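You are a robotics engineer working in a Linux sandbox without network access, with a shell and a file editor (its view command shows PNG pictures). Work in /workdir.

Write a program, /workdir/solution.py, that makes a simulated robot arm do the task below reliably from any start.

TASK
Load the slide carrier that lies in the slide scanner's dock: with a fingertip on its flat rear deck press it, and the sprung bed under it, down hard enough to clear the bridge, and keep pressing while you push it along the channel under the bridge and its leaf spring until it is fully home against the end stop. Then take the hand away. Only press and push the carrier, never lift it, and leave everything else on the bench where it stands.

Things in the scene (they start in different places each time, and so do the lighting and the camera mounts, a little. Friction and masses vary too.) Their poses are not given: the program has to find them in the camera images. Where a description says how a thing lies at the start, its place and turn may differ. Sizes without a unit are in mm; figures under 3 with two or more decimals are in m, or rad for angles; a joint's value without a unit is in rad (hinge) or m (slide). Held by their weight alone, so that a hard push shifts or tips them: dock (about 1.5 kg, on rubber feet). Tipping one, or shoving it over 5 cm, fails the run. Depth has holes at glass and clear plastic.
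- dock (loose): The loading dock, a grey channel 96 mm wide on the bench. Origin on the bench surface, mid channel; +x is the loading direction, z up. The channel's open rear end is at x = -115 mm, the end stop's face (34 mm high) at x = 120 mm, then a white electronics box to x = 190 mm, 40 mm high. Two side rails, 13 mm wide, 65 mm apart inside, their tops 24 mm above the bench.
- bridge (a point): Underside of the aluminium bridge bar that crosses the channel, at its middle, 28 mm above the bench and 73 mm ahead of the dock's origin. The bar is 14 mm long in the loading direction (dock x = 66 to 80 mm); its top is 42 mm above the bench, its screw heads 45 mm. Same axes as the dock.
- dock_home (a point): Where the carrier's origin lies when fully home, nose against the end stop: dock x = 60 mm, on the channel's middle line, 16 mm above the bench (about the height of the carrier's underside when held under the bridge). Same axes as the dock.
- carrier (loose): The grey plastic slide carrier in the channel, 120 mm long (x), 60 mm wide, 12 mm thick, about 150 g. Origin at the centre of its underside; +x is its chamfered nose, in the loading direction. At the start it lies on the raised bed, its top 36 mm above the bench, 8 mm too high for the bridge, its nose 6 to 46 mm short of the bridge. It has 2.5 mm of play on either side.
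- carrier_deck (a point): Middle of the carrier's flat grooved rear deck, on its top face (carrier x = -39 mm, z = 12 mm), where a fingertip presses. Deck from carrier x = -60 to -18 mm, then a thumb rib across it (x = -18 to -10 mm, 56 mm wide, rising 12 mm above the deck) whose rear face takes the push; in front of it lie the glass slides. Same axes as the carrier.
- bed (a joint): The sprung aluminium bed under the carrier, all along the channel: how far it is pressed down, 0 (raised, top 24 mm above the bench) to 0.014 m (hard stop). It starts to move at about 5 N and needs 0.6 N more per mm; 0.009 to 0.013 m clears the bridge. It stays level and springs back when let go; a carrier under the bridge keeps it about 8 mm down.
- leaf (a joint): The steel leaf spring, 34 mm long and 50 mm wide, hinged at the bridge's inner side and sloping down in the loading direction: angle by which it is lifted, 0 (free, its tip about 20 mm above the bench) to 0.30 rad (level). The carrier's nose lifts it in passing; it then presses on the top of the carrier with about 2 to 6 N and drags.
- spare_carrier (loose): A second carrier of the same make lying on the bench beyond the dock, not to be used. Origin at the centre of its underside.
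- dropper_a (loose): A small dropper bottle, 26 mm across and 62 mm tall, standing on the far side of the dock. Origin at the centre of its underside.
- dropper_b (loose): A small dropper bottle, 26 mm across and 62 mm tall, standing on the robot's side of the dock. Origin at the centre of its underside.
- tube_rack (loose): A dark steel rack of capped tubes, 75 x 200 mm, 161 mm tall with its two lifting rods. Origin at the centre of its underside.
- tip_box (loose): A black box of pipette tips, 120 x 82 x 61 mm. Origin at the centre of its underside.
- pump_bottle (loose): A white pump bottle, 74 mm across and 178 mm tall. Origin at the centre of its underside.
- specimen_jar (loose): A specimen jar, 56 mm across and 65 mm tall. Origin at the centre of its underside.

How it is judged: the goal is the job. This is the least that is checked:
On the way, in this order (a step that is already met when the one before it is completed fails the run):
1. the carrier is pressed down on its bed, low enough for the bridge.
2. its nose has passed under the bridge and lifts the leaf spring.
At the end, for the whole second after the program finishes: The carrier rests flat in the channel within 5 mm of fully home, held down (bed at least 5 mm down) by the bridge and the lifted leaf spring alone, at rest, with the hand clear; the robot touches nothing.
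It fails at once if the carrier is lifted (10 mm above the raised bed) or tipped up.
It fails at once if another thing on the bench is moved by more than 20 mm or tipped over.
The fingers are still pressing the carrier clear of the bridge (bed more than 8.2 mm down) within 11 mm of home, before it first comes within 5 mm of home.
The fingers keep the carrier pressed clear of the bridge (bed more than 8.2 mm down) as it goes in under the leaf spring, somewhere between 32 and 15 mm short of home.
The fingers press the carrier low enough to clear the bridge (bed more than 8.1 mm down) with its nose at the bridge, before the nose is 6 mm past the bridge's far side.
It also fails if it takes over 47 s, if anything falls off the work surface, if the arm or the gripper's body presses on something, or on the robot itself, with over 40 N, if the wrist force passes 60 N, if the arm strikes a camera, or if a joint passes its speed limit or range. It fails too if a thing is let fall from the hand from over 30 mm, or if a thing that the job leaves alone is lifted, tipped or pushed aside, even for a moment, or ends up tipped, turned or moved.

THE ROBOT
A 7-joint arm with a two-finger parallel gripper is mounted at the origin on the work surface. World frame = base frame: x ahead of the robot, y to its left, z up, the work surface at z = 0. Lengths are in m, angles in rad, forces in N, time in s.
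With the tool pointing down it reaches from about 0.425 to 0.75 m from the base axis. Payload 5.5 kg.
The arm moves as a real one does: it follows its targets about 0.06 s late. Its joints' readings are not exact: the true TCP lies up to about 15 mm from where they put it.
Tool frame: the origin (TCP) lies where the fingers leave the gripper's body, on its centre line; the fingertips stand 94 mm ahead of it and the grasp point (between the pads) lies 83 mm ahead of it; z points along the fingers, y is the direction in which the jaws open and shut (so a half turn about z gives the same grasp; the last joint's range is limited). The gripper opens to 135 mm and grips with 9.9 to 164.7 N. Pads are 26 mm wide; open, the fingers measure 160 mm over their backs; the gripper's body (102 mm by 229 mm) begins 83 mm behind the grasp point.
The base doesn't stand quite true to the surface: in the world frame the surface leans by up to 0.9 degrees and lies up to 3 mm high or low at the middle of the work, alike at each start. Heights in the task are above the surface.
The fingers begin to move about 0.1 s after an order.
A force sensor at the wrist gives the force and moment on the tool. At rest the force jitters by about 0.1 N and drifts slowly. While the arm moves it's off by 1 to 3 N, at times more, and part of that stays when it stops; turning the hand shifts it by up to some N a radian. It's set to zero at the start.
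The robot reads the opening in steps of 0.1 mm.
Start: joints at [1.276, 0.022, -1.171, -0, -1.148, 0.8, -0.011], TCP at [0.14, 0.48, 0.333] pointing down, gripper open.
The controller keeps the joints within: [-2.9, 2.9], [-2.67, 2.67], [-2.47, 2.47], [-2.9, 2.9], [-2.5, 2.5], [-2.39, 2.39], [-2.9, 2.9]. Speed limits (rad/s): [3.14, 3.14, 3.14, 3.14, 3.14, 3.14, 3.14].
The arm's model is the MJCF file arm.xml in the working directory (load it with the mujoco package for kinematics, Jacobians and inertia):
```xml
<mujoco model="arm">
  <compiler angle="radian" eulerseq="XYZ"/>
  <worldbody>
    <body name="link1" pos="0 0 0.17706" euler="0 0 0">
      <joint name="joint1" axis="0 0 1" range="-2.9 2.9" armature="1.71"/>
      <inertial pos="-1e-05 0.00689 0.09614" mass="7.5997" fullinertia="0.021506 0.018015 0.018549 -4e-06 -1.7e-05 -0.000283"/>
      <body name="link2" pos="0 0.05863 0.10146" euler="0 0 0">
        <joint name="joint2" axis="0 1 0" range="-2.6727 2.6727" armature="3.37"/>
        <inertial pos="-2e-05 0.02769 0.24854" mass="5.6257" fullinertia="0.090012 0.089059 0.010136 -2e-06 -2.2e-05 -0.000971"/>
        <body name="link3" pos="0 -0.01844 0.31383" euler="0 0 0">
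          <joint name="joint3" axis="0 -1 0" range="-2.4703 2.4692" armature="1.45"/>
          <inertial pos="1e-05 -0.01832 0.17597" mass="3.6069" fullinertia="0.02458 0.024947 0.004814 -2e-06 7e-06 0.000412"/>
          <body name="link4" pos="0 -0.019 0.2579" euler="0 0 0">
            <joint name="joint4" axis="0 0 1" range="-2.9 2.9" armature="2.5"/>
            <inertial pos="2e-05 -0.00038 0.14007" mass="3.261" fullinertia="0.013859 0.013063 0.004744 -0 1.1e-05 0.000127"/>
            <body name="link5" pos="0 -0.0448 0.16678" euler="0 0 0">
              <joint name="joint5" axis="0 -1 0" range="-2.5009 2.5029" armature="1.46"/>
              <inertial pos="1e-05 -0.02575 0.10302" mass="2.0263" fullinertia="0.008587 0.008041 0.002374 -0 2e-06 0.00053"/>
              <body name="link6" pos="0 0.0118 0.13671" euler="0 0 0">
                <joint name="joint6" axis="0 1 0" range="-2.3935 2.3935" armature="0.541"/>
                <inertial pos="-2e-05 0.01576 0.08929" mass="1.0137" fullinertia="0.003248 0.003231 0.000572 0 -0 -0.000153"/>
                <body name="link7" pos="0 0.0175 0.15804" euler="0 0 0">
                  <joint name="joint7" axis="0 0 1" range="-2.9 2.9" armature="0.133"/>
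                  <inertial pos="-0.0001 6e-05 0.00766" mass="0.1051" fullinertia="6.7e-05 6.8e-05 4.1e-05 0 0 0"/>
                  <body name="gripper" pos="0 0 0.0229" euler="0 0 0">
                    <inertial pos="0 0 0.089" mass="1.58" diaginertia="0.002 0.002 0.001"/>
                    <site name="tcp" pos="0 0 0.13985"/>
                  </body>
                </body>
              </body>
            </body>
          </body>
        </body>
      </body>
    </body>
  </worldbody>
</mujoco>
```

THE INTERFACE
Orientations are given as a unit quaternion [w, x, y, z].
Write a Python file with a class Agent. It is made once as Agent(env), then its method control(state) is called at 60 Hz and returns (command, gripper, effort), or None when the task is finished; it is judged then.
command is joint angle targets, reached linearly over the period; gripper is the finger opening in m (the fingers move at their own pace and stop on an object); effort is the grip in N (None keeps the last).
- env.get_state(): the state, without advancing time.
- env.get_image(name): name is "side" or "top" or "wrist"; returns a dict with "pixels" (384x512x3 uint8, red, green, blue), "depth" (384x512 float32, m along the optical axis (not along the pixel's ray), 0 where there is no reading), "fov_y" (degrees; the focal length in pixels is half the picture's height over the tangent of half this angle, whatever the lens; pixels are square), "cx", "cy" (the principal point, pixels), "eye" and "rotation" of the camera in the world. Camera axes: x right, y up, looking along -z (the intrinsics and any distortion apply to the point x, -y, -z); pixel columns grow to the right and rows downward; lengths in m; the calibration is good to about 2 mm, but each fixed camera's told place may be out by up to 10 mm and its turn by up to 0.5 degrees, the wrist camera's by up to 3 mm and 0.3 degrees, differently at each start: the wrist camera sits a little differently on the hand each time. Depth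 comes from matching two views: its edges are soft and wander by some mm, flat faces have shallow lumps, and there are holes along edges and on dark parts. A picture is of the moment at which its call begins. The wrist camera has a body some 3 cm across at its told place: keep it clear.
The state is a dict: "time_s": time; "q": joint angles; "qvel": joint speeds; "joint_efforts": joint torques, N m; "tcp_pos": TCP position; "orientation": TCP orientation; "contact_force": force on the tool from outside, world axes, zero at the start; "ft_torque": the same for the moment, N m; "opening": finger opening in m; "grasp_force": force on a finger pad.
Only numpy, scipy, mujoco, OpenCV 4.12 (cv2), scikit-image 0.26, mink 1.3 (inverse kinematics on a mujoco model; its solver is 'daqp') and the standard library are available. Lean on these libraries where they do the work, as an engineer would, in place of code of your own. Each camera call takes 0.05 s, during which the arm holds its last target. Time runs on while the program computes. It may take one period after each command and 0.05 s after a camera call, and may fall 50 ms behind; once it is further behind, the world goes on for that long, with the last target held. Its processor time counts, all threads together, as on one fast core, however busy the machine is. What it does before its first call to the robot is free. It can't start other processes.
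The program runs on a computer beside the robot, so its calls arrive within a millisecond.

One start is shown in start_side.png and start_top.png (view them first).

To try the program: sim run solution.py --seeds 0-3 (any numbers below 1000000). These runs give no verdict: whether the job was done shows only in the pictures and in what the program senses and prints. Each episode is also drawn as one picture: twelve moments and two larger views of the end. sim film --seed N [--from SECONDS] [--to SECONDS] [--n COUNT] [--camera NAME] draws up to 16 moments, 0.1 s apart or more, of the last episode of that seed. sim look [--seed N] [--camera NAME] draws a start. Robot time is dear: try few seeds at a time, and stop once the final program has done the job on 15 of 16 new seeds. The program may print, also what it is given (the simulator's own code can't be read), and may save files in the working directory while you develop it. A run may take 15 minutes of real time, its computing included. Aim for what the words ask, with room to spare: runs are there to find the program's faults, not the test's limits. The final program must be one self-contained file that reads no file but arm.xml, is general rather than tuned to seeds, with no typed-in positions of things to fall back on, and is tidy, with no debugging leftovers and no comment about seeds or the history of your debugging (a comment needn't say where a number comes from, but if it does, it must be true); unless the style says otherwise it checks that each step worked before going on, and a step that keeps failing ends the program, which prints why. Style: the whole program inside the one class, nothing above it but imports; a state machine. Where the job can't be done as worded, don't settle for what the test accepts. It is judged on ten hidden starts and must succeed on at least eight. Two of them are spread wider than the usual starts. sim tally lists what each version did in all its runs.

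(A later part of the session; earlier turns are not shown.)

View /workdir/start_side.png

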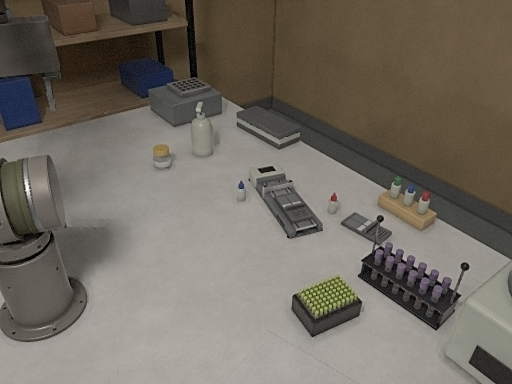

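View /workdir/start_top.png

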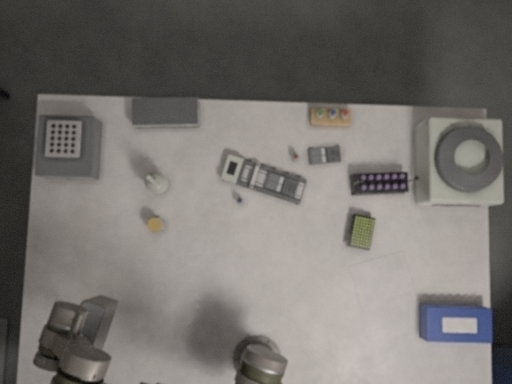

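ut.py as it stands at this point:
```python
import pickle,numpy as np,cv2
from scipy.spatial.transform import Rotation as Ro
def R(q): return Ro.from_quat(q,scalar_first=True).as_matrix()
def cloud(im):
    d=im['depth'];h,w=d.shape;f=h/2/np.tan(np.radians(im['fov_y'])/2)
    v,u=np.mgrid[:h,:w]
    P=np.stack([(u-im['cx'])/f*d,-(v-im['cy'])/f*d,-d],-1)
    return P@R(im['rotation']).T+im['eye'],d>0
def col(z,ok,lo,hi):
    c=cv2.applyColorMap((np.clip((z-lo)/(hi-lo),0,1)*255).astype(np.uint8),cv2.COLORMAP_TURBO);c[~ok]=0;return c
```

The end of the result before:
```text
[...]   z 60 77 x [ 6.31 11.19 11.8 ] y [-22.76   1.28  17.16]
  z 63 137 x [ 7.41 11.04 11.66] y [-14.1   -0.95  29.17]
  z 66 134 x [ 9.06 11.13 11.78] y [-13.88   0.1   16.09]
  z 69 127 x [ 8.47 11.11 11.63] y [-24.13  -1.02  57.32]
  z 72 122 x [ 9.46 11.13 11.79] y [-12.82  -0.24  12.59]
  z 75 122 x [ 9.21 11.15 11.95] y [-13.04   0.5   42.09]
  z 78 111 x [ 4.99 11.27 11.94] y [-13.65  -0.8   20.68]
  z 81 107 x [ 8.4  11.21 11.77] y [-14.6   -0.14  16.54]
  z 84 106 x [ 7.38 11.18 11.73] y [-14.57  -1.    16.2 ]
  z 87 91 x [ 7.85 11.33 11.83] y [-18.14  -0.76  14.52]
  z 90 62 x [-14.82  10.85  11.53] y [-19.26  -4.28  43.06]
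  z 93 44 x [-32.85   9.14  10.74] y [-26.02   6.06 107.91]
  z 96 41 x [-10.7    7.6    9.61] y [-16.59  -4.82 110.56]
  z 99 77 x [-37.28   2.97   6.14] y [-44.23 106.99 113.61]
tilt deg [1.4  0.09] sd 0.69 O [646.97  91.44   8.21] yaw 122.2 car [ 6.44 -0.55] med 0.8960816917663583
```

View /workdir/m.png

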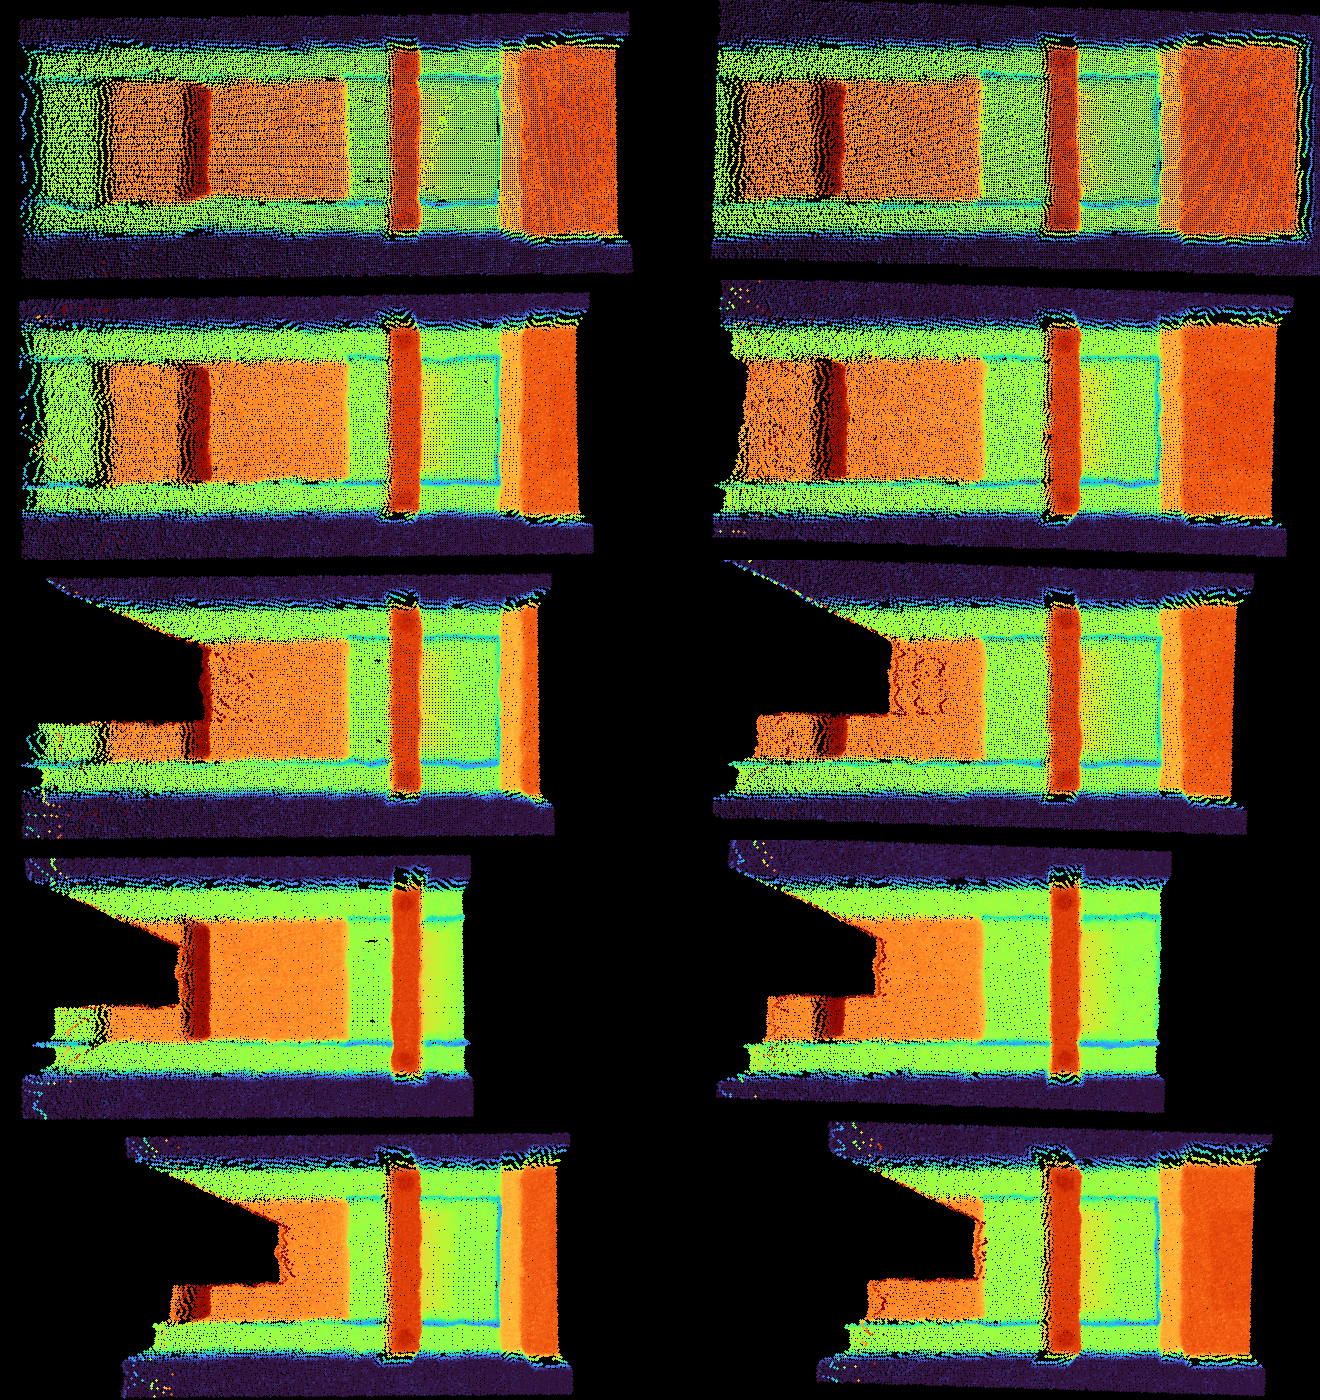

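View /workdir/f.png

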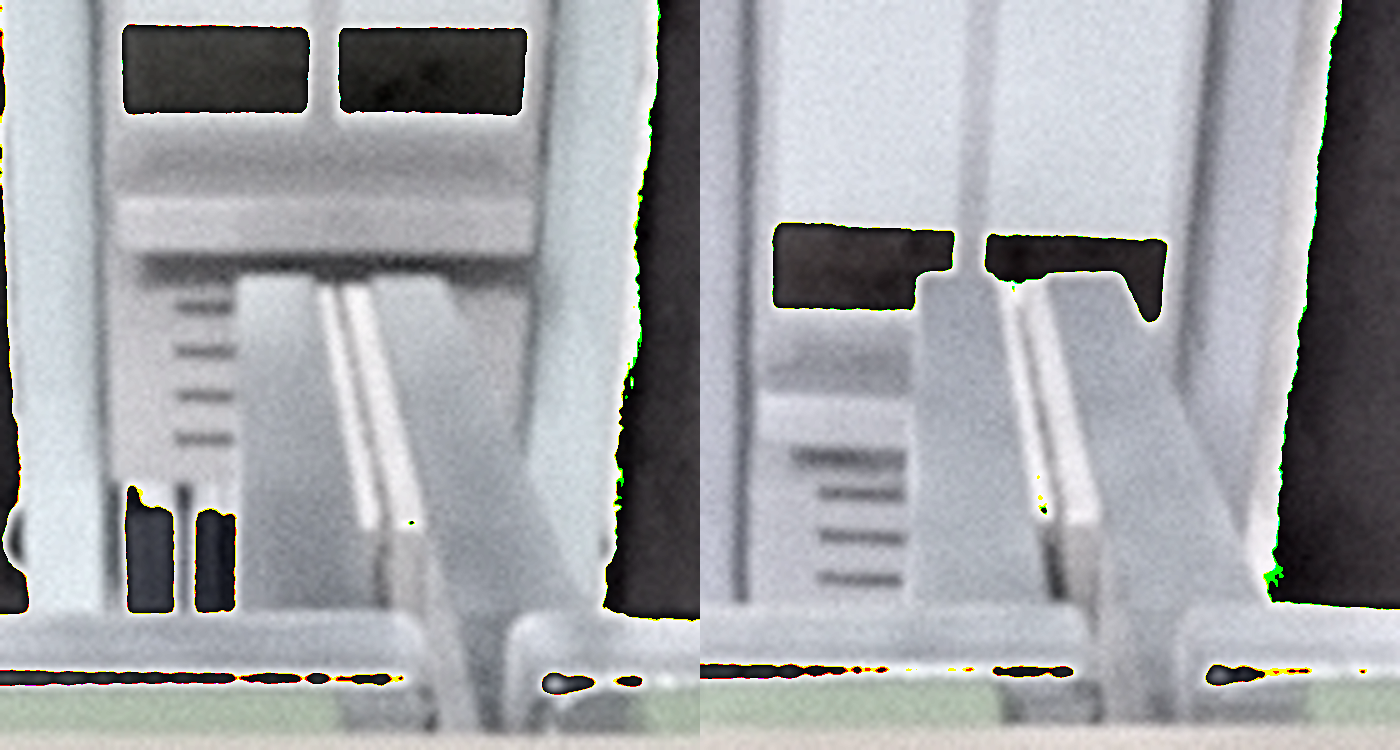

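```bash
cd /workdir; for s in $(seq 10 39); do sim look --seed $s --camera top; done | awk '{print $2}' > l.txt; python -c "
import cv2,numpy as np
im=[cv2.imread(f.strip())[85:275,110:450] for f in open('l.txt')]
cv2.imwrite('m.png',np.vstack([np.hstack(im[i:i+5]) for i in range(0,30,5)]))"
```

View /workdir/m.png

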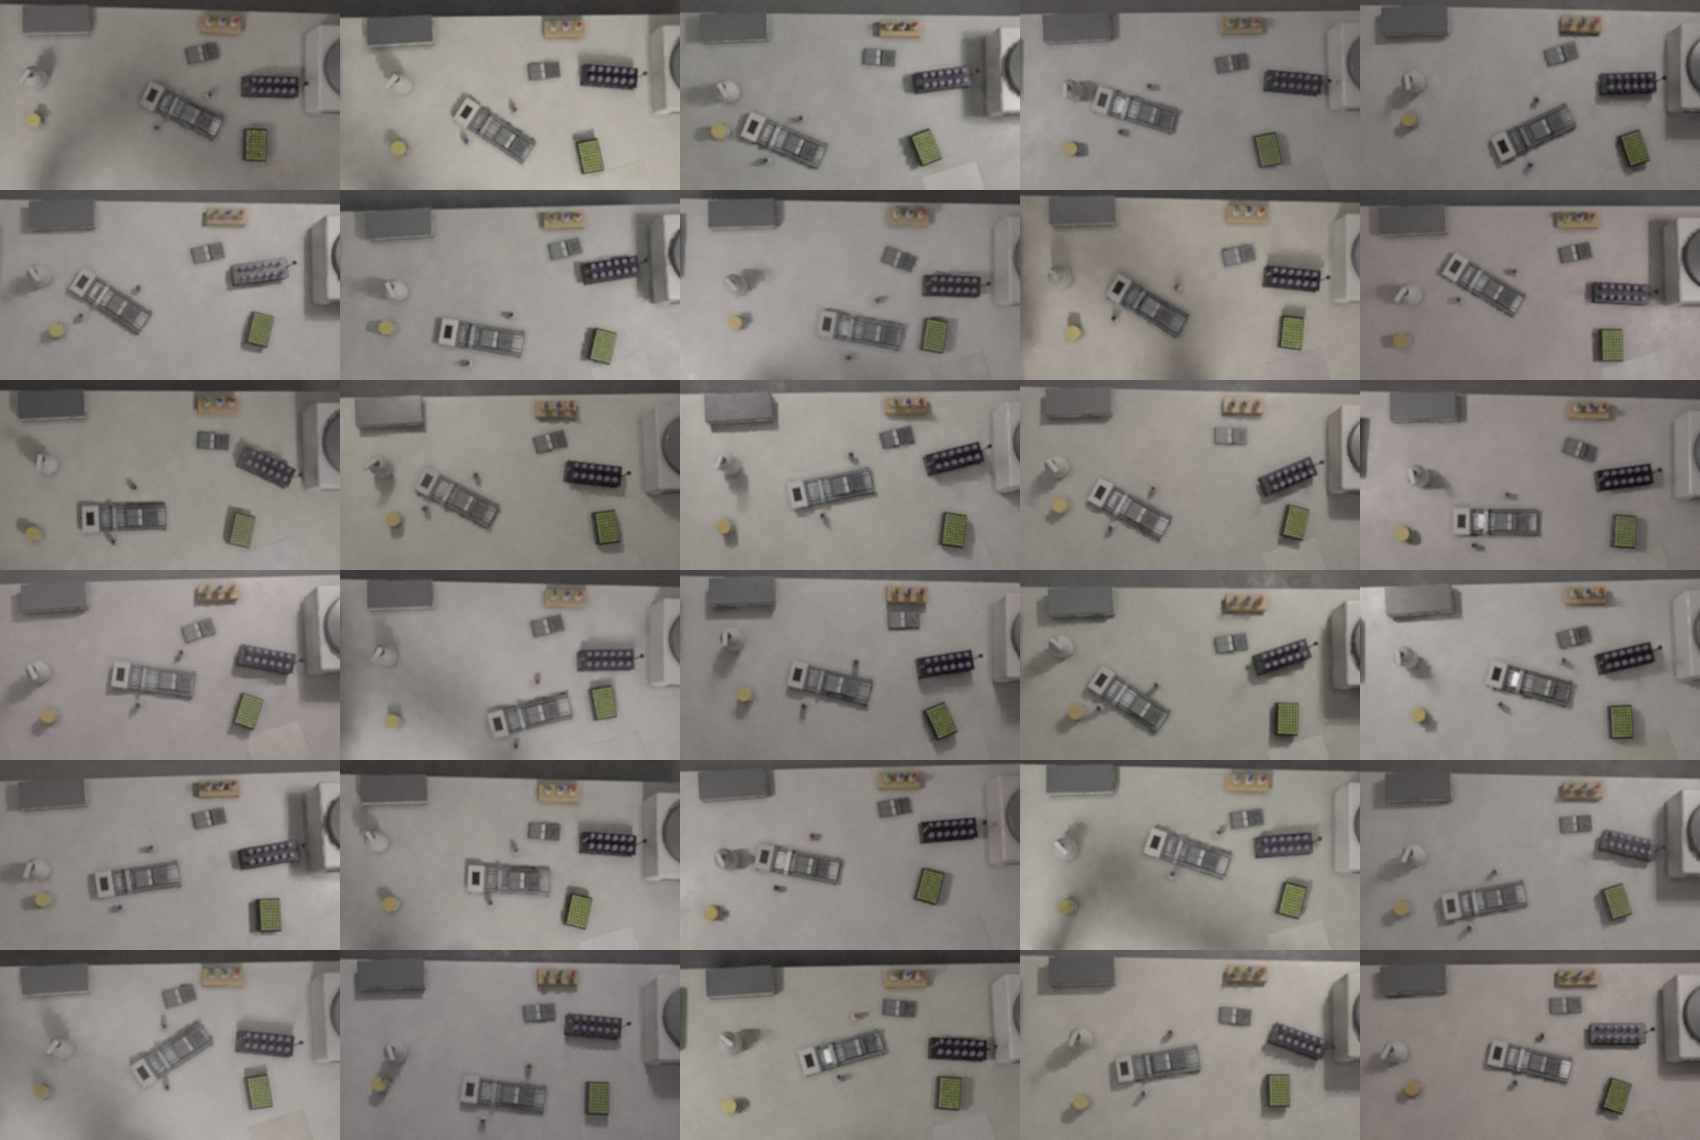

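```bash
cd /workdir; cat > solution.py <<'E'
import cv2
import mink
import mujoco
import numpy as np
from scipy.optimize import least_squares
from scipy.spatial.transform import Rotation, Slerp


class Agent:
    """Loads the slide carrier into the scanner's dock with the shut fingertips.

    A state machine: each state is a generator that yields one joint target per
    control period and returns the name of the next state.

        survey > approach > hover > touch > press > push > seat > release > verify > done

    A step that goes wrong leads to "retry", which takes the hand away and starts
    again from a fresh look, or to "failed" once the attempts or the time run out.

    The top camera only tells roughly where the dock is. Everything near the dock is
    measured with the wrist camera, which shares the arm's kinematic error.
    Lengths are in m, forces in N; "local" means in the dock's frame.
    """

    PERIOD = 1 / 60

    # Hand
    FINGER_LENGTH = 0.094
    FINGER_HALF_WIDTH = 0.013
    BODY_HALF_SIZE = np.array([0.051, 0.115])
    OPEN, SHUT, GRIP = 0.135, 0.0, 40.0

    # Dock and carrier
    HOME_X = 0.060
    RAIL_TOP = 0.024
    DECK_TOP = 0.036
    RIB_REAR = -0.018

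    # Heights of the fingertips over the bench
    TRAVEL_HEIGHT, LOOK_HEIGHT, HOVER_HEIGHT = 0.24, 0.13, 0.062

    # Pressing and pushing
    PRESS_DEPTH = 0.011
    DEPTH_TOLERANCE = 0.0007
    HOME_TOLERANCE = 0.0025
    RIB_GAP = 0.005
    TOUCH_SPEED, PUSH_SPEED, SEAT_SPEED = 0.008, 0.022, 0.005
    TOUCH_FORCE, SEAT_FORCE = 2.0, 4.0
    MAX_PRESS_FORCE, MAX_PUSH_FORCE = 22.0, 14.0

    MAX_ATTEMPTS = 3
    LATEST_RETRY = 28.0

    def __init__(self, env):
        self.env = env
        self.model = mujoco.MjModel.from_xml_path("arm.xml")
        self.arm = mink.Configuration(self.model)
        self.tcp_task = mink.FrameTask("tcp", "site", position_cost=1.0, orientation_cost=1.0)
        self.limits = [mink.ConfigurationLimit(self.model, min_distance_from_limits=0.05)]
        self.states = {
            "survey": self.survey, "approach": self.approach, "hover": self.hover,
            "touch": self.touch, "press": self.press, "push": self.push, "seat": self.seat,
            "release": self.release, "verify": self.verify, "retry": self.retry,
        }
        self.machine = self.run()
        self.sensed = None
        self.q = None                       # commanded joints
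        self.tip = None                     # commanded fingertip position, world
        self.hand = None                    # commanded hand rotation, world
        self.opening = self.OPEN
        self.hand_turn = 0.0                # yaw of the hand against the channel
        self.origin = self.axes = None      # the dock's frame
        self.carrier_x = None
        self.bed_depth = 0.0
        self.force_zero = np.zeros(3)
        self.contact_height = None
        self.drag = 0.0
        self.attempt = 1
        self.fault = ""

    def control(self, state):
        self.sensed = state
        q = next(self.machine, None)
        return None if q is None else (q, self.opening, self.GRIP)

    def run(self):
        self.q = np.array(self.sensed["q"])
        name = "survey"
        while name in self.states:
            name = yield from self.states[name]()
        print("Carrier loaded." if name == "done" else f"Gave up: {self.fault}.")

    def fail(self, why, next_state="retry"):
        self.fault = why
        return next_state

    # ------------------------------------------------------------------ states

    def survey(self):
        """Find the dock from above and choose a hand yaw that clears tall things."""
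        for _ in range(self.MAX_ATTEMPTS):
            yield self.q
            points = self.cloud("top")
            points = points[(points[:, 0] > 0.2) & (points[:, 0] < 0.95) & (abs(points[:, 1]) < 0.55)]
            if self.find_dock(points):
                break
        else:
            return self.fail("the top camera does not show the dock", "failed")
        if not self.choose_hand_turn(points):
            return self.fail("something tall stands in the hand's way", "failed")
        return "approach"

    def approach(self):
        """Swing over the dock and measure it between the open fingers."""
        tip, hand = self.to_world([0, 0, self.TRAVEL_HEIGHT]), self.working_rotation()
        guess = self.q.copy()
        guess[0] = np.arctan2(tip[1], tip[0])
        roll = guess[0] + np.pi - np.arctan2(*hand.as_matrix()[1::-1, 0])
        guess[6] = np.clip((roll + np.pi) % (2 * np.pi) - np.pi, -2.7, 2.7)
        goal = self.solve(tip, hand, guess, iterations=40)
        reached = self.arm.get_transform_frame_to_world("tcp", "site").apply(np.array([0, 0, self.FINGER_LENGTH]))
        if np.linalg.norm(reached - tip) > 0.005:
            return self.fail("the dock is out of reach", "failed")
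        start = self.q
        for s in self.ramp(max(2.2, abs(goal - start).max() / 0.9)):
            self.q = start + s * (goal - start)
            yield self.q
        self.tip, self.hand = tip, hand
        yield from self.move([0, 0, self.LOOK_HEIGHT], 1.0)
        if not (yield from self.look(search=0.05)):
            return self.fail("the wrist camera does not show the dock and carrier")
        return "hover"

    def hover(self):
        """Shut the fingers over the deck and measure again from close by."""
        self.opening = self.SHUT
        yield from self.move([self.landing_x(), 0, self.LOOK_HEIGHT], 0.8)
        for _ in self.ramp(2.0):
            if self.sensed["opening"] < 0.003:
                break
            yield self.q
        else:
            return self.fail("the fingers did not shut")
        yield from self.move([self.landing_x(), 0, self.HOVER_HEIGHT], 1.0)
        if not (yield from self.look()):
            return self.fail("lost sight of the carrier")
        yield from self.move([self.landing_x(), 0, self.DECK_TOP - self.bed_depth + 0.008], 0.7)
        return "touch"

    def touch(self):
        """Feel for the deck."""
        yield from self.hold(0.25)
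        self.force_zero = yield from self.hold(0.15)
        deck = self.DECK_TOP - self.bed_depth
        while self.force()[2] < self.TOUCH_FORCE:
            if self.to_local(self.tip)[2] < deck - 0.008:
                return self.fail("felt no deck under the fingertips")
            yield self.step([0, 0, -self.TOUCH_SPEED * self.PERIOD])
        self.contact_height = self.measured_tip()[2]
        if self.contact_height > deck + 0.007:
            return self.fail("touched something above the deck")
        return "press"

    def press(self):
        """Press the bed down until the camera shows it at the wanted depth."""
        goal = self.to_local(self.tip)
        goal[2] = self.contact_height - (self.PRESS_DEPTH - self.bed_depth)
        for duration in (1.0, 0.3, 0.3):
            for q in self.move(goal, duration):
                if self.force()[2] > self.MAX_PRESS_FORCE:
                    return self.fail("the bed does not give")
                yield q
            if not (yield from self.look(move_frame=False)):
                return self.fail("lost sight of the carrier while pressing")
            error = self.PRESS_DEPTH - self.bed_depth
            if abs(error) < self.DEPTH_TOLERANCE:
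                return "push"
            goal[2] -= np.clip(error, -0.003, 0.003)
        return self.fail(f"the bed stays {1e3 * self.bed_depth:.1f} mm down")

    def push(self):
        """Slide the pressed carrier to just short of home, checking its depth on the way."""
        for stop in (0.025, self.HOME_X - 0.006):
            distance = stop - self.carrier_x
            if distance < 0.002:
                continue
            goal = self.to_local(self.tip) + [distance, 0, self.bed_depth - self.PRESS_DEPTH]
            pushes = []
            for q in self.move(goal, 0.4 + distance / self.PUSH_SPEED):
                pushes.append(-self.force()[0])
                if np.mean(pushes[-3:]) > self.MAX_PUSH_FORCE:
                    return self.fail("the carrier jammed in the channel")
                yield q
            self.drag = np.median(pushes[-len(pushes) // 3:])
            if not (yield from self.look(move_frame=False)):
                return self.fail("lost sight of the carrier while pushing")
            if abs(self.bed_depth - self.PRESS_DEPTH) > 0.0025:
                return self.fail(f"the bed drifted to {1e3 * self.bed_depth:.1f} mm down")
        return "seat"

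    def seat(self):
        """Creep on until the end stop pushes back."""
        limit = self.to_local(self.tip)[0] + self.HOME_X - self.carrier_x + self.RIB_GAP + 0.007
        wanted = min(max(self.drag, 3.0) + self.SEAT_FORCE, self.MAX_PUSH_FORCE)
        pushes = [0.0] * 3
        while np.mean(pushes[-3:]) < wanted:
            if self.to_local(self.tip)[0] > limit:
                return self.fail("felt no end stop")
            pushes.append(-self.force()[0])
            ease = np.clip((wanted - pushes[-1]) / self.SEAT_FORCE, 0.25, 1.0)
            yield self.step([ease * self.SEAT_SPEED * self.PERIOD, 0, 0])
        if not (yield from self.look(move_frame=False)):
            return self.fail("lost sight of the carrier at the end stop")
        if self.carrier_x < self.HOME_X - self.HOME_TOLERANCE:
            return self.fail(f"the carrier stopped {1e3 * (self.HOME_X - self.carrier_x):.1f} mm short")
        return "release"

    def release(self):
        yield from self.withdraw()
        return "verify"

    def verify(self):
        """With the hand away, the carrier must lie at home and be held down."""
        if not (yield from self.look()):
            return self.fail("cannot see the loaded carrier")
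        if self.carrier_x < self.HOME_X - self.HOME_TOLERANCE or self.bed_depth < 0.006:
            return self.fail("the carrier did not stay home and held down")
        return "done"

    def retry(self):
        print(f"Attempt {self.attempt}: {self.fault}.")
        yield from self.withdraw()
        self.attempt += 1
        if self.attempt > self.MAX_ATTEMPTS or self.sensed["time_s"] > self.LATEST_RETRY:
            return "failed"
        if not (yield from self.look(search=0.05)):
            return self.fail("the wrist camera does not show the dock and carrier")
        return "hover"

    # ------------------------------------------------------------------ motion

    def withdraw(self):
        """Take the push off, let the bed rise, and leave the rib without rubbing it."""
        if self.to_local(self.tip)[2] < self.DECK_TOP + 0.007:
            for _ in self.ramp(0.6):
                if -self.force()[0] < 1.5:
                    break
                yield self.step([-0.002 * self.PERIOD, 0, 0])
            rise = self.bed_depth - (0.007 if self.carrier_x > 0.012 else 0.0)
            yield from self.move(self.to_local(self.tip) + [0, 0, max(rise, 0.004)], 0.6)
            yield from self.move(self.to_local(self.tip) + [-0.004, 0, 0.008], 0.5)
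        self.hand_up = self.to_local(self.tip)
        yield from self.move([self.hand_up[0], 0, self.LOOK_HEIGHT], 1.1)
        self.opening = self.OPEN
        yield from self.move([0, 0, self.LOOK_HEIGHT], 1.0)

    def ramp(self, duration):
        """Minimum-jerk progress from 0 to 1, one value per period."""
        s = np.linspace(0, 1, int(duration / self.PERIOD) + 1)[1:]
        return s ** 3 * (10 - 15 * s + 6 * s ** 2)

    def move(self, local_goal, duration):
        """Move the fingertips in a straight line, squaring the hand to the dock."""
        start, goal = self.tip, self.to_world(local_goal)
        turn = Slerp([0, 1], Rotation.concatenate([self.hand, self.working_rotation()]))
        for s in self.ramp(duration):
            self.tip, self.hand = start + s * (goal - start), turn(min(s, 1.0))
            self.q = self.solve(self.tip, self.hand, self.q)
            yield self.q

    def step(self, local_delta):
        self.tip = self.tip + self.axes @ local_delta
        self.q = self.solve(self.tip, self.hand, self.q)
        return self.q

    def hold(self, duration):
        """Keep still; returns the mean wrist force."""
        forces = []
        for _ in self.ramp(duration):
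            yield self.q
            forces.append(self.sensed["contact_force"])
        return np.mean(forces, axis=0)

    def solve(self, tip, hand, q, iterations=2):
        matrix = hand.as_matrix()
        self.tcp_task.set_target(mink.SE3.from_rotation_and_translation(
            mink.SO3.from_matrix(matrix), tip - self.FINGER_LENGTH * matrix[:, 2]))
        self.arm.update(q)
        for _ in range(iterations):
            velocity = mink.solve_ik(self.arm, [self.tcp_task], 1.0, "daqp", damping=1e-4, limits=self.limits)
            self.arm.integrate_inplace(velocity, 1.0)
        return self.arm.q.copy()

    def working_rotation(self):
        """Fingers square to the bench, the wrist camera on the bridge's side."""
        return Rotation.from_matrix(self.axes) * Rotation.from_euler("ZX", [self.hand_turn, np.pi])

    def landing_x(self):
        """Where the fingertips stand on the deck, a little behind the rib."""
        extent = self.FINGER_HALF_WIDTH * (abs(np.cos(self.hand_turn)) + abs(np.sin(self.hand_turn)))
        return self.carrier_x + self.RIB_REAR - self.RIB_GAP - extent

    def to_world(self, local):
        return self.origin + self.axes @ local

    def to_local(self, world):
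        return (world - self.origin) @ self.axes

    def measured_tip(self):
        hand = Rotation.from_quat(self.sensed["orientation"], scalar_first=True)
        return self.to_local(self.sensed["tcp_pos"] + hand.apply([0, 0, self.FINGER_LENGTH]))

    def force(self):
        """Contact force on the hand, in the dock's axes."""
        return (self.sensed["contact_force"] - self.force_zero) @ self.axes

    # -------------------------------------------------------------- perception

    def cloud(self, camera):
        """World points of one depth picture."""
        image = self.env.get_image(camera)
        depth = image["depth"]
        focal = depth.shape[0] / 2 / np.tan(np.radians(image["fov_y"]) / 2)
        row, column = np.nonzero(depth > 0)
        rays = np.column_stack([(column - image["cx"]) / focal, (image["cy"] - row) / focal, -np.ones(len(row))])
        rotation = Rotation.from_quat(image["rotation"], scalar_first=True).as_matrix()
        return (rays * depth[row, column, None]) @ rotation.T + image["eye"]

    @staticmethod
    def fit_bench(points, bands):
        """The plane z = a x + b y + c, fitted to ever narrower bands of points."""
        design = np.column_stack([points[:, :2], np.ones(len(points))])
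        plane = np.array([0, 0, np.percentile(points[:, 2], 35)])
        for band in bands:
            near = abs(points[:, 2] - design @ plane) < band
            plane = np.linalg.lstsq(design[near], points[near, 2], rcond=None)[0]
        return plane

    @staticmethod
    def frame_on(plane, position, heading):
        """Origin and axes of a frame lying on the plane."""
        up = np.array([-plane[0], -plane[1], 1.0])
        up /= np.linalg.norm(up)
        ahead = heading - up * (up @ heading)
        ahead /= np.linalg.norm(ahead)
        origin = np.array([position[0], position[1], plane @ [position[0], position[1], 1.0]])
        return origin, np.column_stack([ahead, np.cross(up, ahead), up])

    @classmethod
    def dock_height(cls, x, y, carrier_x, depth, blur):
        """Height of the dock and its carrier over local (x, y), with soft edges."""
        def inside(value, low, high):
            return np.clip(0.5 + np.minimum(value - low, high - value) / blur, 0, 1)

        def cover(below, top, share):
            return below + share * (top - below)

        across = inside(y, -0.047, 0.047)
        channel = inside(y, -0.031, 0.031)
        height = (cls.RAIL_TOP * across - depth * channel) * inside(x, -0.115, 0.125)
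        height = cover(height, cls.DECK_TOP - depth, inside(x - carrier_x, -0.06, 0.06) * channel)
        height = height + 0.012 * inside(x - carrier_x, cls.RIB_REAR, -0.010) * inside(y, -0.028, 0.028)
        for low, high, top in ((0.066, 0.080, 0.042), (0.120, 0.135, 0.034), (0.130, 0.190, 0.040)):
            height = cover(height, top, inside(x, low, high) * across)
        return height

    def find_dock(self, points):
        """Match the dock's shape against a height map of the bench, at every heading."""
        cell, centre_x = 0.005, 0.0375
        plane = self.fit_bench(points[::4], (0.03, 0.015, 0.008, 0.008))
        heights = np.clip(points[:, 2] - points[:, :2] @ plane[:2] - plane[2], -0.01, 0.07)
        corner = points[:, :2].min(axis=0)
        edges = [np.arange(corner[i], points[:, i].max(), cell) for i in (0, 1)]
        total, count = (
            cv2.GaussianBlur(np.histogram2d(*points[:, :2].T, edges, weights=weights)[0], (0, 0), 0.8)
            for weights in (heights, None))
        height_map = (total / (count + 1e-6)).astype(np.float32)

        u, v = np.mgrid[-38:39, -38:39] * cell
        matches = []
        for yaw in np.radians(np.arange(0, 360, 4)):
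            x, y = u * np.cos(yaw) + v * np.sin(yaw), v * np.cos(yaw) - u * np.sin(yaw)
            template = self.dock_height(x + centre_x, y, -0.02, 0.0, 0.015).astype(np.float32)
            mask = ((abs(x) < 0.175) & (abs(y) < 0.07)).astype(np.float32)
            error = cv2.matchTemplate(height_map, template, cv2.TM_SQDIFF, mask=mask) / mask.sum()
            matches.append((error.min(), yaw, np.unravel_index(error.argmin(), error.shape)))
        error, yaw, index = min(matches)
        heading = np.array([np.cos(yaw), np.sin(yaw), 0.0])
        position = corner + (np.array(index) + len(u) / 2) * cell - centre_x * heading[:2]
        self.origin, self.axes = self.frame_on(plane, position, heading)
        return error < 0.010 ** 2

    def choose_hand_turn(self, points):
        """Take the least turn of the hand that keeps its body clear of tall things."""
        local = self.to_local(points)
        tall = local[local[:, 2] > 0.078, :2]
        path = np.column_stack([np.linspace(-0.08, 0.03, 12), np.zeros(12)])
        clearances = {}
        for turn in np.radians([0, 15, -15, 30, -30]):
            to_hand = np.array([[np.cos(turn), -np.sin(turn)], [np.sin(turn), np.cos(turn)]])
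            gaps = (abs((tall[:, None] - path) @ to_hand) - self.BODY_HALF_SIZE).max(axis=2).min(axis=1)
            gaps = np.sort(np.append(gaps, np.ones(4)))
            clearances[turn] = min(gaps[3], 0.03)       # the nearest three points may be noise
        self.hand_turn = max(clearances, key=clearances.get)
        return clearances[self.hand_turn] > -0.01

    def look(self, search=0.0, move_frame=True):
        """Measure with the wrist camera, taking a second picture if the first is of no use."""
        for _ in range(2):
            yield from self.hold(0.25)
            if self.measure(self.cloud("wrist"), search, move_frame):
                return True
        return False

    def measure(self, points, search, move_frame):
        """Fit the dock's pose, the carrier's place and the bed's depth to wrist camera points.

        search is how far the dock may be from where it is thought to be. While the
        fingers press, move_frame is off, so that the line of the push stays the same.
        """
        in_hand = self.hand.inv().apply(points - self.tip)
        on_fingers = (abs(in_hand[:, :2]) < 0.017).all(axis=1) & (in_hand[:, 2] < 0.002)
        points = points[~on_fingers & (self.to_local(points)[:, 2] < 0.055 + search / 2)]
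        if len(points) < 20000:
            return False
        plane = self.fit_bench(points[::5], (0.02, 0.01, 0.005, 0.003, 0.002))
        origin, axes = self.frame_on(plane, self.origin, self.axes[:, 0])
        local = (points - origin) @ axes
        local = local[(abs(local[:, 1]) < 0.062 + search) & (local[:, 2] < 0.053)]
        sample = local[::max(1, len(local) // 7000)]

        def placed(p, pts):
            u, v = pts[:, 0] - p[0], pts[:, 1] - p[1]
            return u * np.cos(p[2]) + v * np.sin(p[2]), v * np.cos(p[2]) - u * np.sin(p[2])

        def refine(p, blur):
            def residual(p):
                return self.dock_height(*placed(p, sample), p[3], p[4], blur) - sample[:, 2]
            return least_squares(residual, p, loss="soft_l1", f_scale=0.001, x_scale=[1, 1, 10, 1, 1], max_nfev=15)

        # Parameters: the dock's shift along and across, its yaw, carrier x, bed depth.
        p = np.array([0.0, 0.0, 0.0, -0.02, 0.0])
        if search:
            p = refine(p, 0.03).x
            p[0] = 0.0

        # Along the channel the shapes repeat, so the fit starts from a search.
        x, y = placed(p, sample)
        middle = np.flatnonzero(abs(y) < 0.024)
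        if len(middle) < 300:
            return False
        middle = middle[::len(middle) // 300]
        grid = np.stack(np.meshgrid(
            np.arange(-search, search + 0.001, 0.003), np.arange(-0.054, 0.066, 0.003),
            (0.0, 0.008) if search else (0.0, 0.004, 0.008, 0.012)), axis=-1).reshape(-1, 3)
        shift, carrier_x, depth = grid.T[:, :, None]
        misfit = abs(self.dock_height(x[middle] - shift, 0.0, carrier_x, depth, 0.004) - sample[middle, 2])
        p[[0, 3, 4]] = grid[np.minimum(misfit, 0.008).sum(axis=1).argmin()]
        fit = refine(refine(p, 0.008).x, 0.004)
        p = fit.x

        # The bed's depth is read from the carrier's top against the rails beside it.
        x, y = placed(p, local)
        beside = (x > p[3] - 0.006) & (x < min(p[3] + 0.05, 0.062))
        top = local[beside & (abs(y) < 0.025), 2]
        rails = local[beside & (abs(abs(y) - 0.039) < 0.003), 2]
        if min(len(top), len(rails)) < 30 or np.median(abs(fit.fun)) > 0.002:
            return False
        self.carrier_x = p[3]
        self.bed_depth = self.DECK_TOP - self.RAIL_TOP - (np.median(top) - np.median(rails))
        if move_frame:
            self.origin = origin + axes @ [p[0], p[1], 0.0]
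            self.axes = axes @ Rotation.from_euler("z", p[2]).as_matrix()
        return True
E
sed -i 's/        self.hand_up = self.to_local(self.tip)\n//' solution.py
python - <<'E'
s=open('solution.py').read()
s=s.replace("""        self.hand_up = self.to_local(self.tip)
        yield from self.move([self.hand_up[0], 0,""","""        yield from self.move([self.to_local(self.tip)[0], 0,""")
open('solution.py','w').write(s)
E
cat > off.py <<'E'
from ut import *
import time,solution
class Env:
    def get_image(s,n): return s.im
for f in('c2','c3'):
    d=pickle.load(open(f'd/{f}.pkl','rb'));e=Env();a=solution.Agent(e);e.im=d['top'];a.q=np.zeros(7)
    t=time.time();g=a.survey()
    try:
        while 1: next(g)
    except StopIteration as x: print(x.value,a.origin,a.hand_turn,time.time()-t)
    L=a.to_local(a.cloud('top'));m=(abs(a.cloud('top')[:,:2]-[.65,-.38])<.15).all(1);print('rack',np.percentile(L[m,2],[80,90,95,98,99,99.9]),(L[m,2]>.078).sum())
    O,A=a.origin,a.axes
    for i,w in enumerate(d['w']):
        if i==0: continue
        e.im=w;a.hand=Ro.from_quat(w['st']['orientation'],scalar_first=True);a.tip=w['st']['tcp_pos']+a.hand.apply([0,0,.094])
        if i==1:
          for k in range(12):
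            r=np.random.uniform(-1,1,4);a.origin=O+r[:3]*[.025,.025,.015];a.axes=A@Ro.from_euler('z',r[3]*.1).as_matrix()
            t=time.time();ok=a.measure(a.cloud('wrist'),.05,True);print(' ',ok,(a.origin*1e3).round(1),round(a.carrier_x*1e3,1),round(time.time()-t,2))
        t=time.time();ok=a.measure(a.cloud('wrist'),0,True)
        print(ok,(a.origin*1e3).round(1),np.degrees(np.arctan2(a.axes[1,0],a.axes[0,0])).round(2),round(a.carrier_x*1e3,1),round(a.bed_depth*1e3,2),round(time.time()-t,2))
E
python off.py
```

```text
approach [ 0.59375097 -0.07995261  0.00726416] 0.0 0.24435877799987793
rack [0.02856295 0.05545275 0.06502902 0.07335153 0.07834658 0.10450851] 65
  True [591.3 -90.6   8.2] -16.4 0.11
  True [591.4 -90.7   8.2] -16.5 0.1
  True [591.4 -90.5   8.2] -16.5 0.1
  True [591.4 -90.6   8.2] -16.5 0.1
  True [591.4 -90.7   8.2] -16.4 0.1
  True [591.4 -90.6   8.2] -16.5 0.11
  True [591.2 -90.6   8.2] -16.5 0.11
  True [591.4 -90.6   8.2] -16.6 0.1
  True [591.4 -90.7   8.2] -16.5 0.09
  True [591.4 -90.6   8.2] -16.5 0.09
  True [591.4 -90.6   8.2] -16.6 0.09
  True [591.5 -90.7   8.3] -16.4 0.09
True [591.5 -90.7   8.2] 60.56 -16.5 -0.38 0.04
True [591.4 -91.    8.3] 60.6 -16.3 -0.38 0.04
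True [591.5 -91.    8. ] 60.47 -16.6 -0.38 0.05
True [591.4 -90.6   8. ] 60.63 -16.6 -0.44 0.04
approach [ 0.63347996  0.11641986 -0.00399124] 0.0 0.22371768951416016
rack [0.01845111 0.05335906 0.06275978 0.07097911 0.07458358 0.09254611] 30
  True [647.   91.1   8.1] -28.4 0.1
  True [647.   91.1   8. ] -28.4 0.09
  True [647.3  91.4   8.1] -28.5 0.11
  True [646.9  91.1   8.1] -28.3 0.09
  True [647.   91.2   8.1] -28.5 0.09
  True [647.   91.1   8. ] -28.4 0.12
  True [647.   91.2   8.1] -28.4 0.1
  True [647.1  91.3   8.1] -28.5 0.1
  True [647.   91.3   8.1] -28.6 0.09
  True [647.3  91.2   8.1] -28.4 0.09
  True [647.   91.2   8.1] -28.5 0.09
  True [647.1  91.2   8.1] -28.5 0.1
True [647.   91.1   8.1] 122.14 -28.4 -0.43 0.05
True [647.   91.1   8. ] 122.33 -28.4 -0.46 0.06
True [647.1  91.1   8.1] 122.17 -28.6 -0.39 0.04
True [647.2  91.4   8.2] 122.34 -28.7 -0.55 0.04
```

```bash
cd /workdir; python - <<'E'
s=open('solution.py').read()
s=s.replace("local[:, 2] > 0.078","local[:, 2] > 0.085")
s=s.replace("    RIB_REAR = -0.018\n","    SLIDES_TOP = 0.0364\n    RIB_REAR = -0.018\n")
s=s.replace("self.bed_depth = self.DECK_TOP - self.RAIL_TOP -","self.bed_depth = self.SLIDES_TOP - self.RAIL_TOP -")
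s=s.replace("read from the carrier's top against","read from the top of the slides against")
open('solution.py','w').write(s)
E
cat > dbgtail.py <<'E'

import os,pickle
_Base=Agent
class Agent(_Base):
    def __init__(s,env):
        super().__init__(env);s.log=[];s.nm=''
        for k,f in list(s.states.items()):
            def w(k=k,f=f):
                s.nm=k
                if k in('approach',): print('turn',s.hand_turn,s.origin.round(3))
                if k=='press': print('  contact',round(s.contact_height*1e3,1))
                if k=='seat': print('  drag',round(s.drag,1))
                return f()
            s.states[k]=w
    def measure(s,*a):
        ok=super().measure(*a);print(f"{s.sensed['time_s']:5.1f} {s.nm:8} {ok} cx {s.carrier_x*1e3:.1f} d {s.bed_depth*1e3:.1f} tip",(s.measured_tip()*1e3).round(1),'F',s.force().round(1),'O',(s.origin*1e3).round(1));return ok
    def control(s,st):
        r=super().control(st)
        if s.tip is not None: s.log.append([st['time_s'],*s.measured_tip(),*s.to_local(s.tip),*s.force()])
        if r is None: np.save(f'/workdir/d/log{len(os.listdir("/workdir/d")):03}.npy',s.log)
        return r
E
cat > pl.py <<'E'
import numpy as np,cv2,glob,sys
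o=[]
for f in sorted(glob.glob('d/log*'))[-int(sys.argv[1]):]:
    L=np.load(f);L=L[L[:,3]<.05];im=np.full((330,1500,3),255,np.uint8);t=(L[:,0]-L[0,0])*100
    for v in range(-10,21,5): cv2.line(im,(0,220-v*10),(1500,220-v*10),(200,200,200));cv2.putText(im,str(v),(0,220-v*10),0,.4,0)
    for y,c in((-L[:,7],(0,0,255)),(L[:,8],(0,160,0)),(L[:,9],(255,0,0)),(L[:,1]*100,(0,0,0)),(L[:,3]*1e3-36,(200,0,200))):
        cv2.polylines(im,[np.c_[t,220-y*10].astype(np.int32)],False,c)
    o.append(im)
cv2.imwrite('m.png',np.vstack(o))
E
cat solution.py dbgtail.py > dbg.py; sim run dbg.py --seeds 1-2; python pl.py 2
```

View /workdir/m.png

```text
seed 1: ran (30.9 s, 0.35 s of it while the program computed)
  peaks (forces smoothed over 0.04 s; joint_speed as a share of its limit): {'wrist_N': 36.25, 'joint_speed': 0.31}
  printed:
    turn 0.0 [ 0.633  0.111 -0.004]
      3.7 approach True cx -28.5 d -0.0 tip [2.21e+01 1.00e-01 1.18e+02] F [ 1.2  0.3 -0.1] O [647.4  91.3   8.1]
      5.9 hover    True cx -27.7 d -0.1 tip [-64.2  -0.3  61.9] F [ 1.3  0.7 -0. ] O [647.5  90.3   8. ]
      contact 35.9
      9.4 press    True cx -34.2 d 10.3 tip [-63.8  -0.1  25.6] F [ 0.7  2.3 10.3] O [647.5  90.3   8. ]
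     10.0 press    True cx -35.8 d 10.3 tip [-63.8  -0.1  25.6] F [ 1.2  1.9 10.2] O [647.5  90.3   8. ]
     10.6 press    True cx -36.9 d 11.1 tip [-64.1  -0.4  24.7] F [ 1.1  2.1 10.8] O [647.5  90.3   8. ]
     14.1 push     True cx -41.1 d 14.5 tip [-6.3 -2.7 21.9] F [-10.3   5.9  34. ] O [647.5  90.3   8. ]
    Attempt 1: the bed drifted to 14.5 mm down.
     18.2 retry    True cx 30.3 d 9.2 tip [ -0.4   0.2 130. ] F [-0.3  0.2 -0.1] O [647.2  91.    8.1]
     20.4 hover    True cx 30.1 d 9.3 tip [-5.3 -0.5 61.7] F [-0.2  0.4 -0.1] O [647.   90.7   8.2]
      contact 26.5
     23.9 press    True cx -40.0 d 10.6 tip [-5.9 -0.1 25.7] F [-0.1  1.7 10.4] O [647.   90.7   8.2]
    Attempt 2: the carrier jammed in the channel.
    Gave up: the carrier jammed in the channel.
seed 2: ran (38.16 s, 0.46 s of it while the program computed)
  peaks (forces smoothed over 0.04 s; joint_speed as a share of its limit): {'wrist_N': 20.93, 'joint_speed': 0.53}
  printed:
    turn 0.0 [ 0.594 -0.08   0.007]
      3.7 approach True cx -16.7 d 0.0 tip [ 10.4   1.7 128.7] F [-0.2  0.4  0.3] O [591.7 -90.7   8.3]
      5.9 hover    True cx -16.5 d 0.1 tip [-52.6  -0.2  62.1] F [0.1 0.7 0.3] O [591.7 -91.5   8.1]
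      contact 34.7
      9.5 press    True cx -15.9 d 10.3 tip [-52.5  -0.   24.4] F [-0.1  2.2  9.6] O [591.7 -91.5   8.1]
     12.1 push     True cx -47.1 d 14.5 tip [-12.7  -1.6  20.6] F [-5.5 -0.2 20.3] O [591.7 -91.5   8.1]
    Attempt 1: the bed drifted to 14.5 mm down.
     16.2 retry    True cx 24.2 d 7.9 tip [  0.2   0.2 129.8] F [-0.   0.2  0.2] O [591.8 -91.2   8.4]
     18.4 hover    True cx 38.0 d 8.1 tip [-11.6  -0.4  62.3] F [ 0.3 -0.1  0.4] O [591.4 -91.2   8.1]
      contact 33.6
     21.3 press    True cx -45.1 d 14.2 tip [ 2.5 -0.3 32.5] F [0.  2.4 7.6] O [591.4 -91.2   8.1]
     21.9 press    True cx -44.8 d 14.2 tip [ 2.5 -0.4 32.6] F [0.  2.1 7.8] O [591.4 -91.2   8.1]
     22.5 press    True cx -44.5 d 14.2 tip [ 2.4 -0.4 32.5] F [-0.   2.3  7.7] O [591.4 -91.2   8.1]
    Attempt 2: the bed stays 14.2 mm down.
     26.0 retry    True cx 26.5 d 8.4 tip [ -0.9   0.7 130.8] F [ 2.2 -0.6 -9.6] O [591.9 -91.2   8.4]
     28.2 hover    True cx 26.8 d 8.5 tip [-9.8 -0.6 62.3] F [ 2.7 -0.6 -9.6] O [591.4 -91.4   8.1]
      contact 26.2
     31.8 press    True cx 52.4 d 9.5 tip [-9.  -0.  25.1] F [-2.1  1.8  9.9] O [591.4 -91.4   8.1]
     32.4 press    True cx -43.8 d 12.0 tip [-9.  -0.  23.1] F [-2.1  1.7 10.8] O [591.4 -91.4   8.1]
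     33.0 press    True cx -43.7 d 12.0 tip [-9.1 -0.  23.1] F [-2.2  1.4 10.5] O [591.4 -91.4   8.1]
    Attempt 3: the bed stays 12.0 mm down.
    Gave up: the bed stays 12.0 mm down.
seed 1 drawn, picture: /workdir/pics/film_6_1.png
seed 2 drawn, picture: /workdir/pics/film_6_2.png
2 run
```

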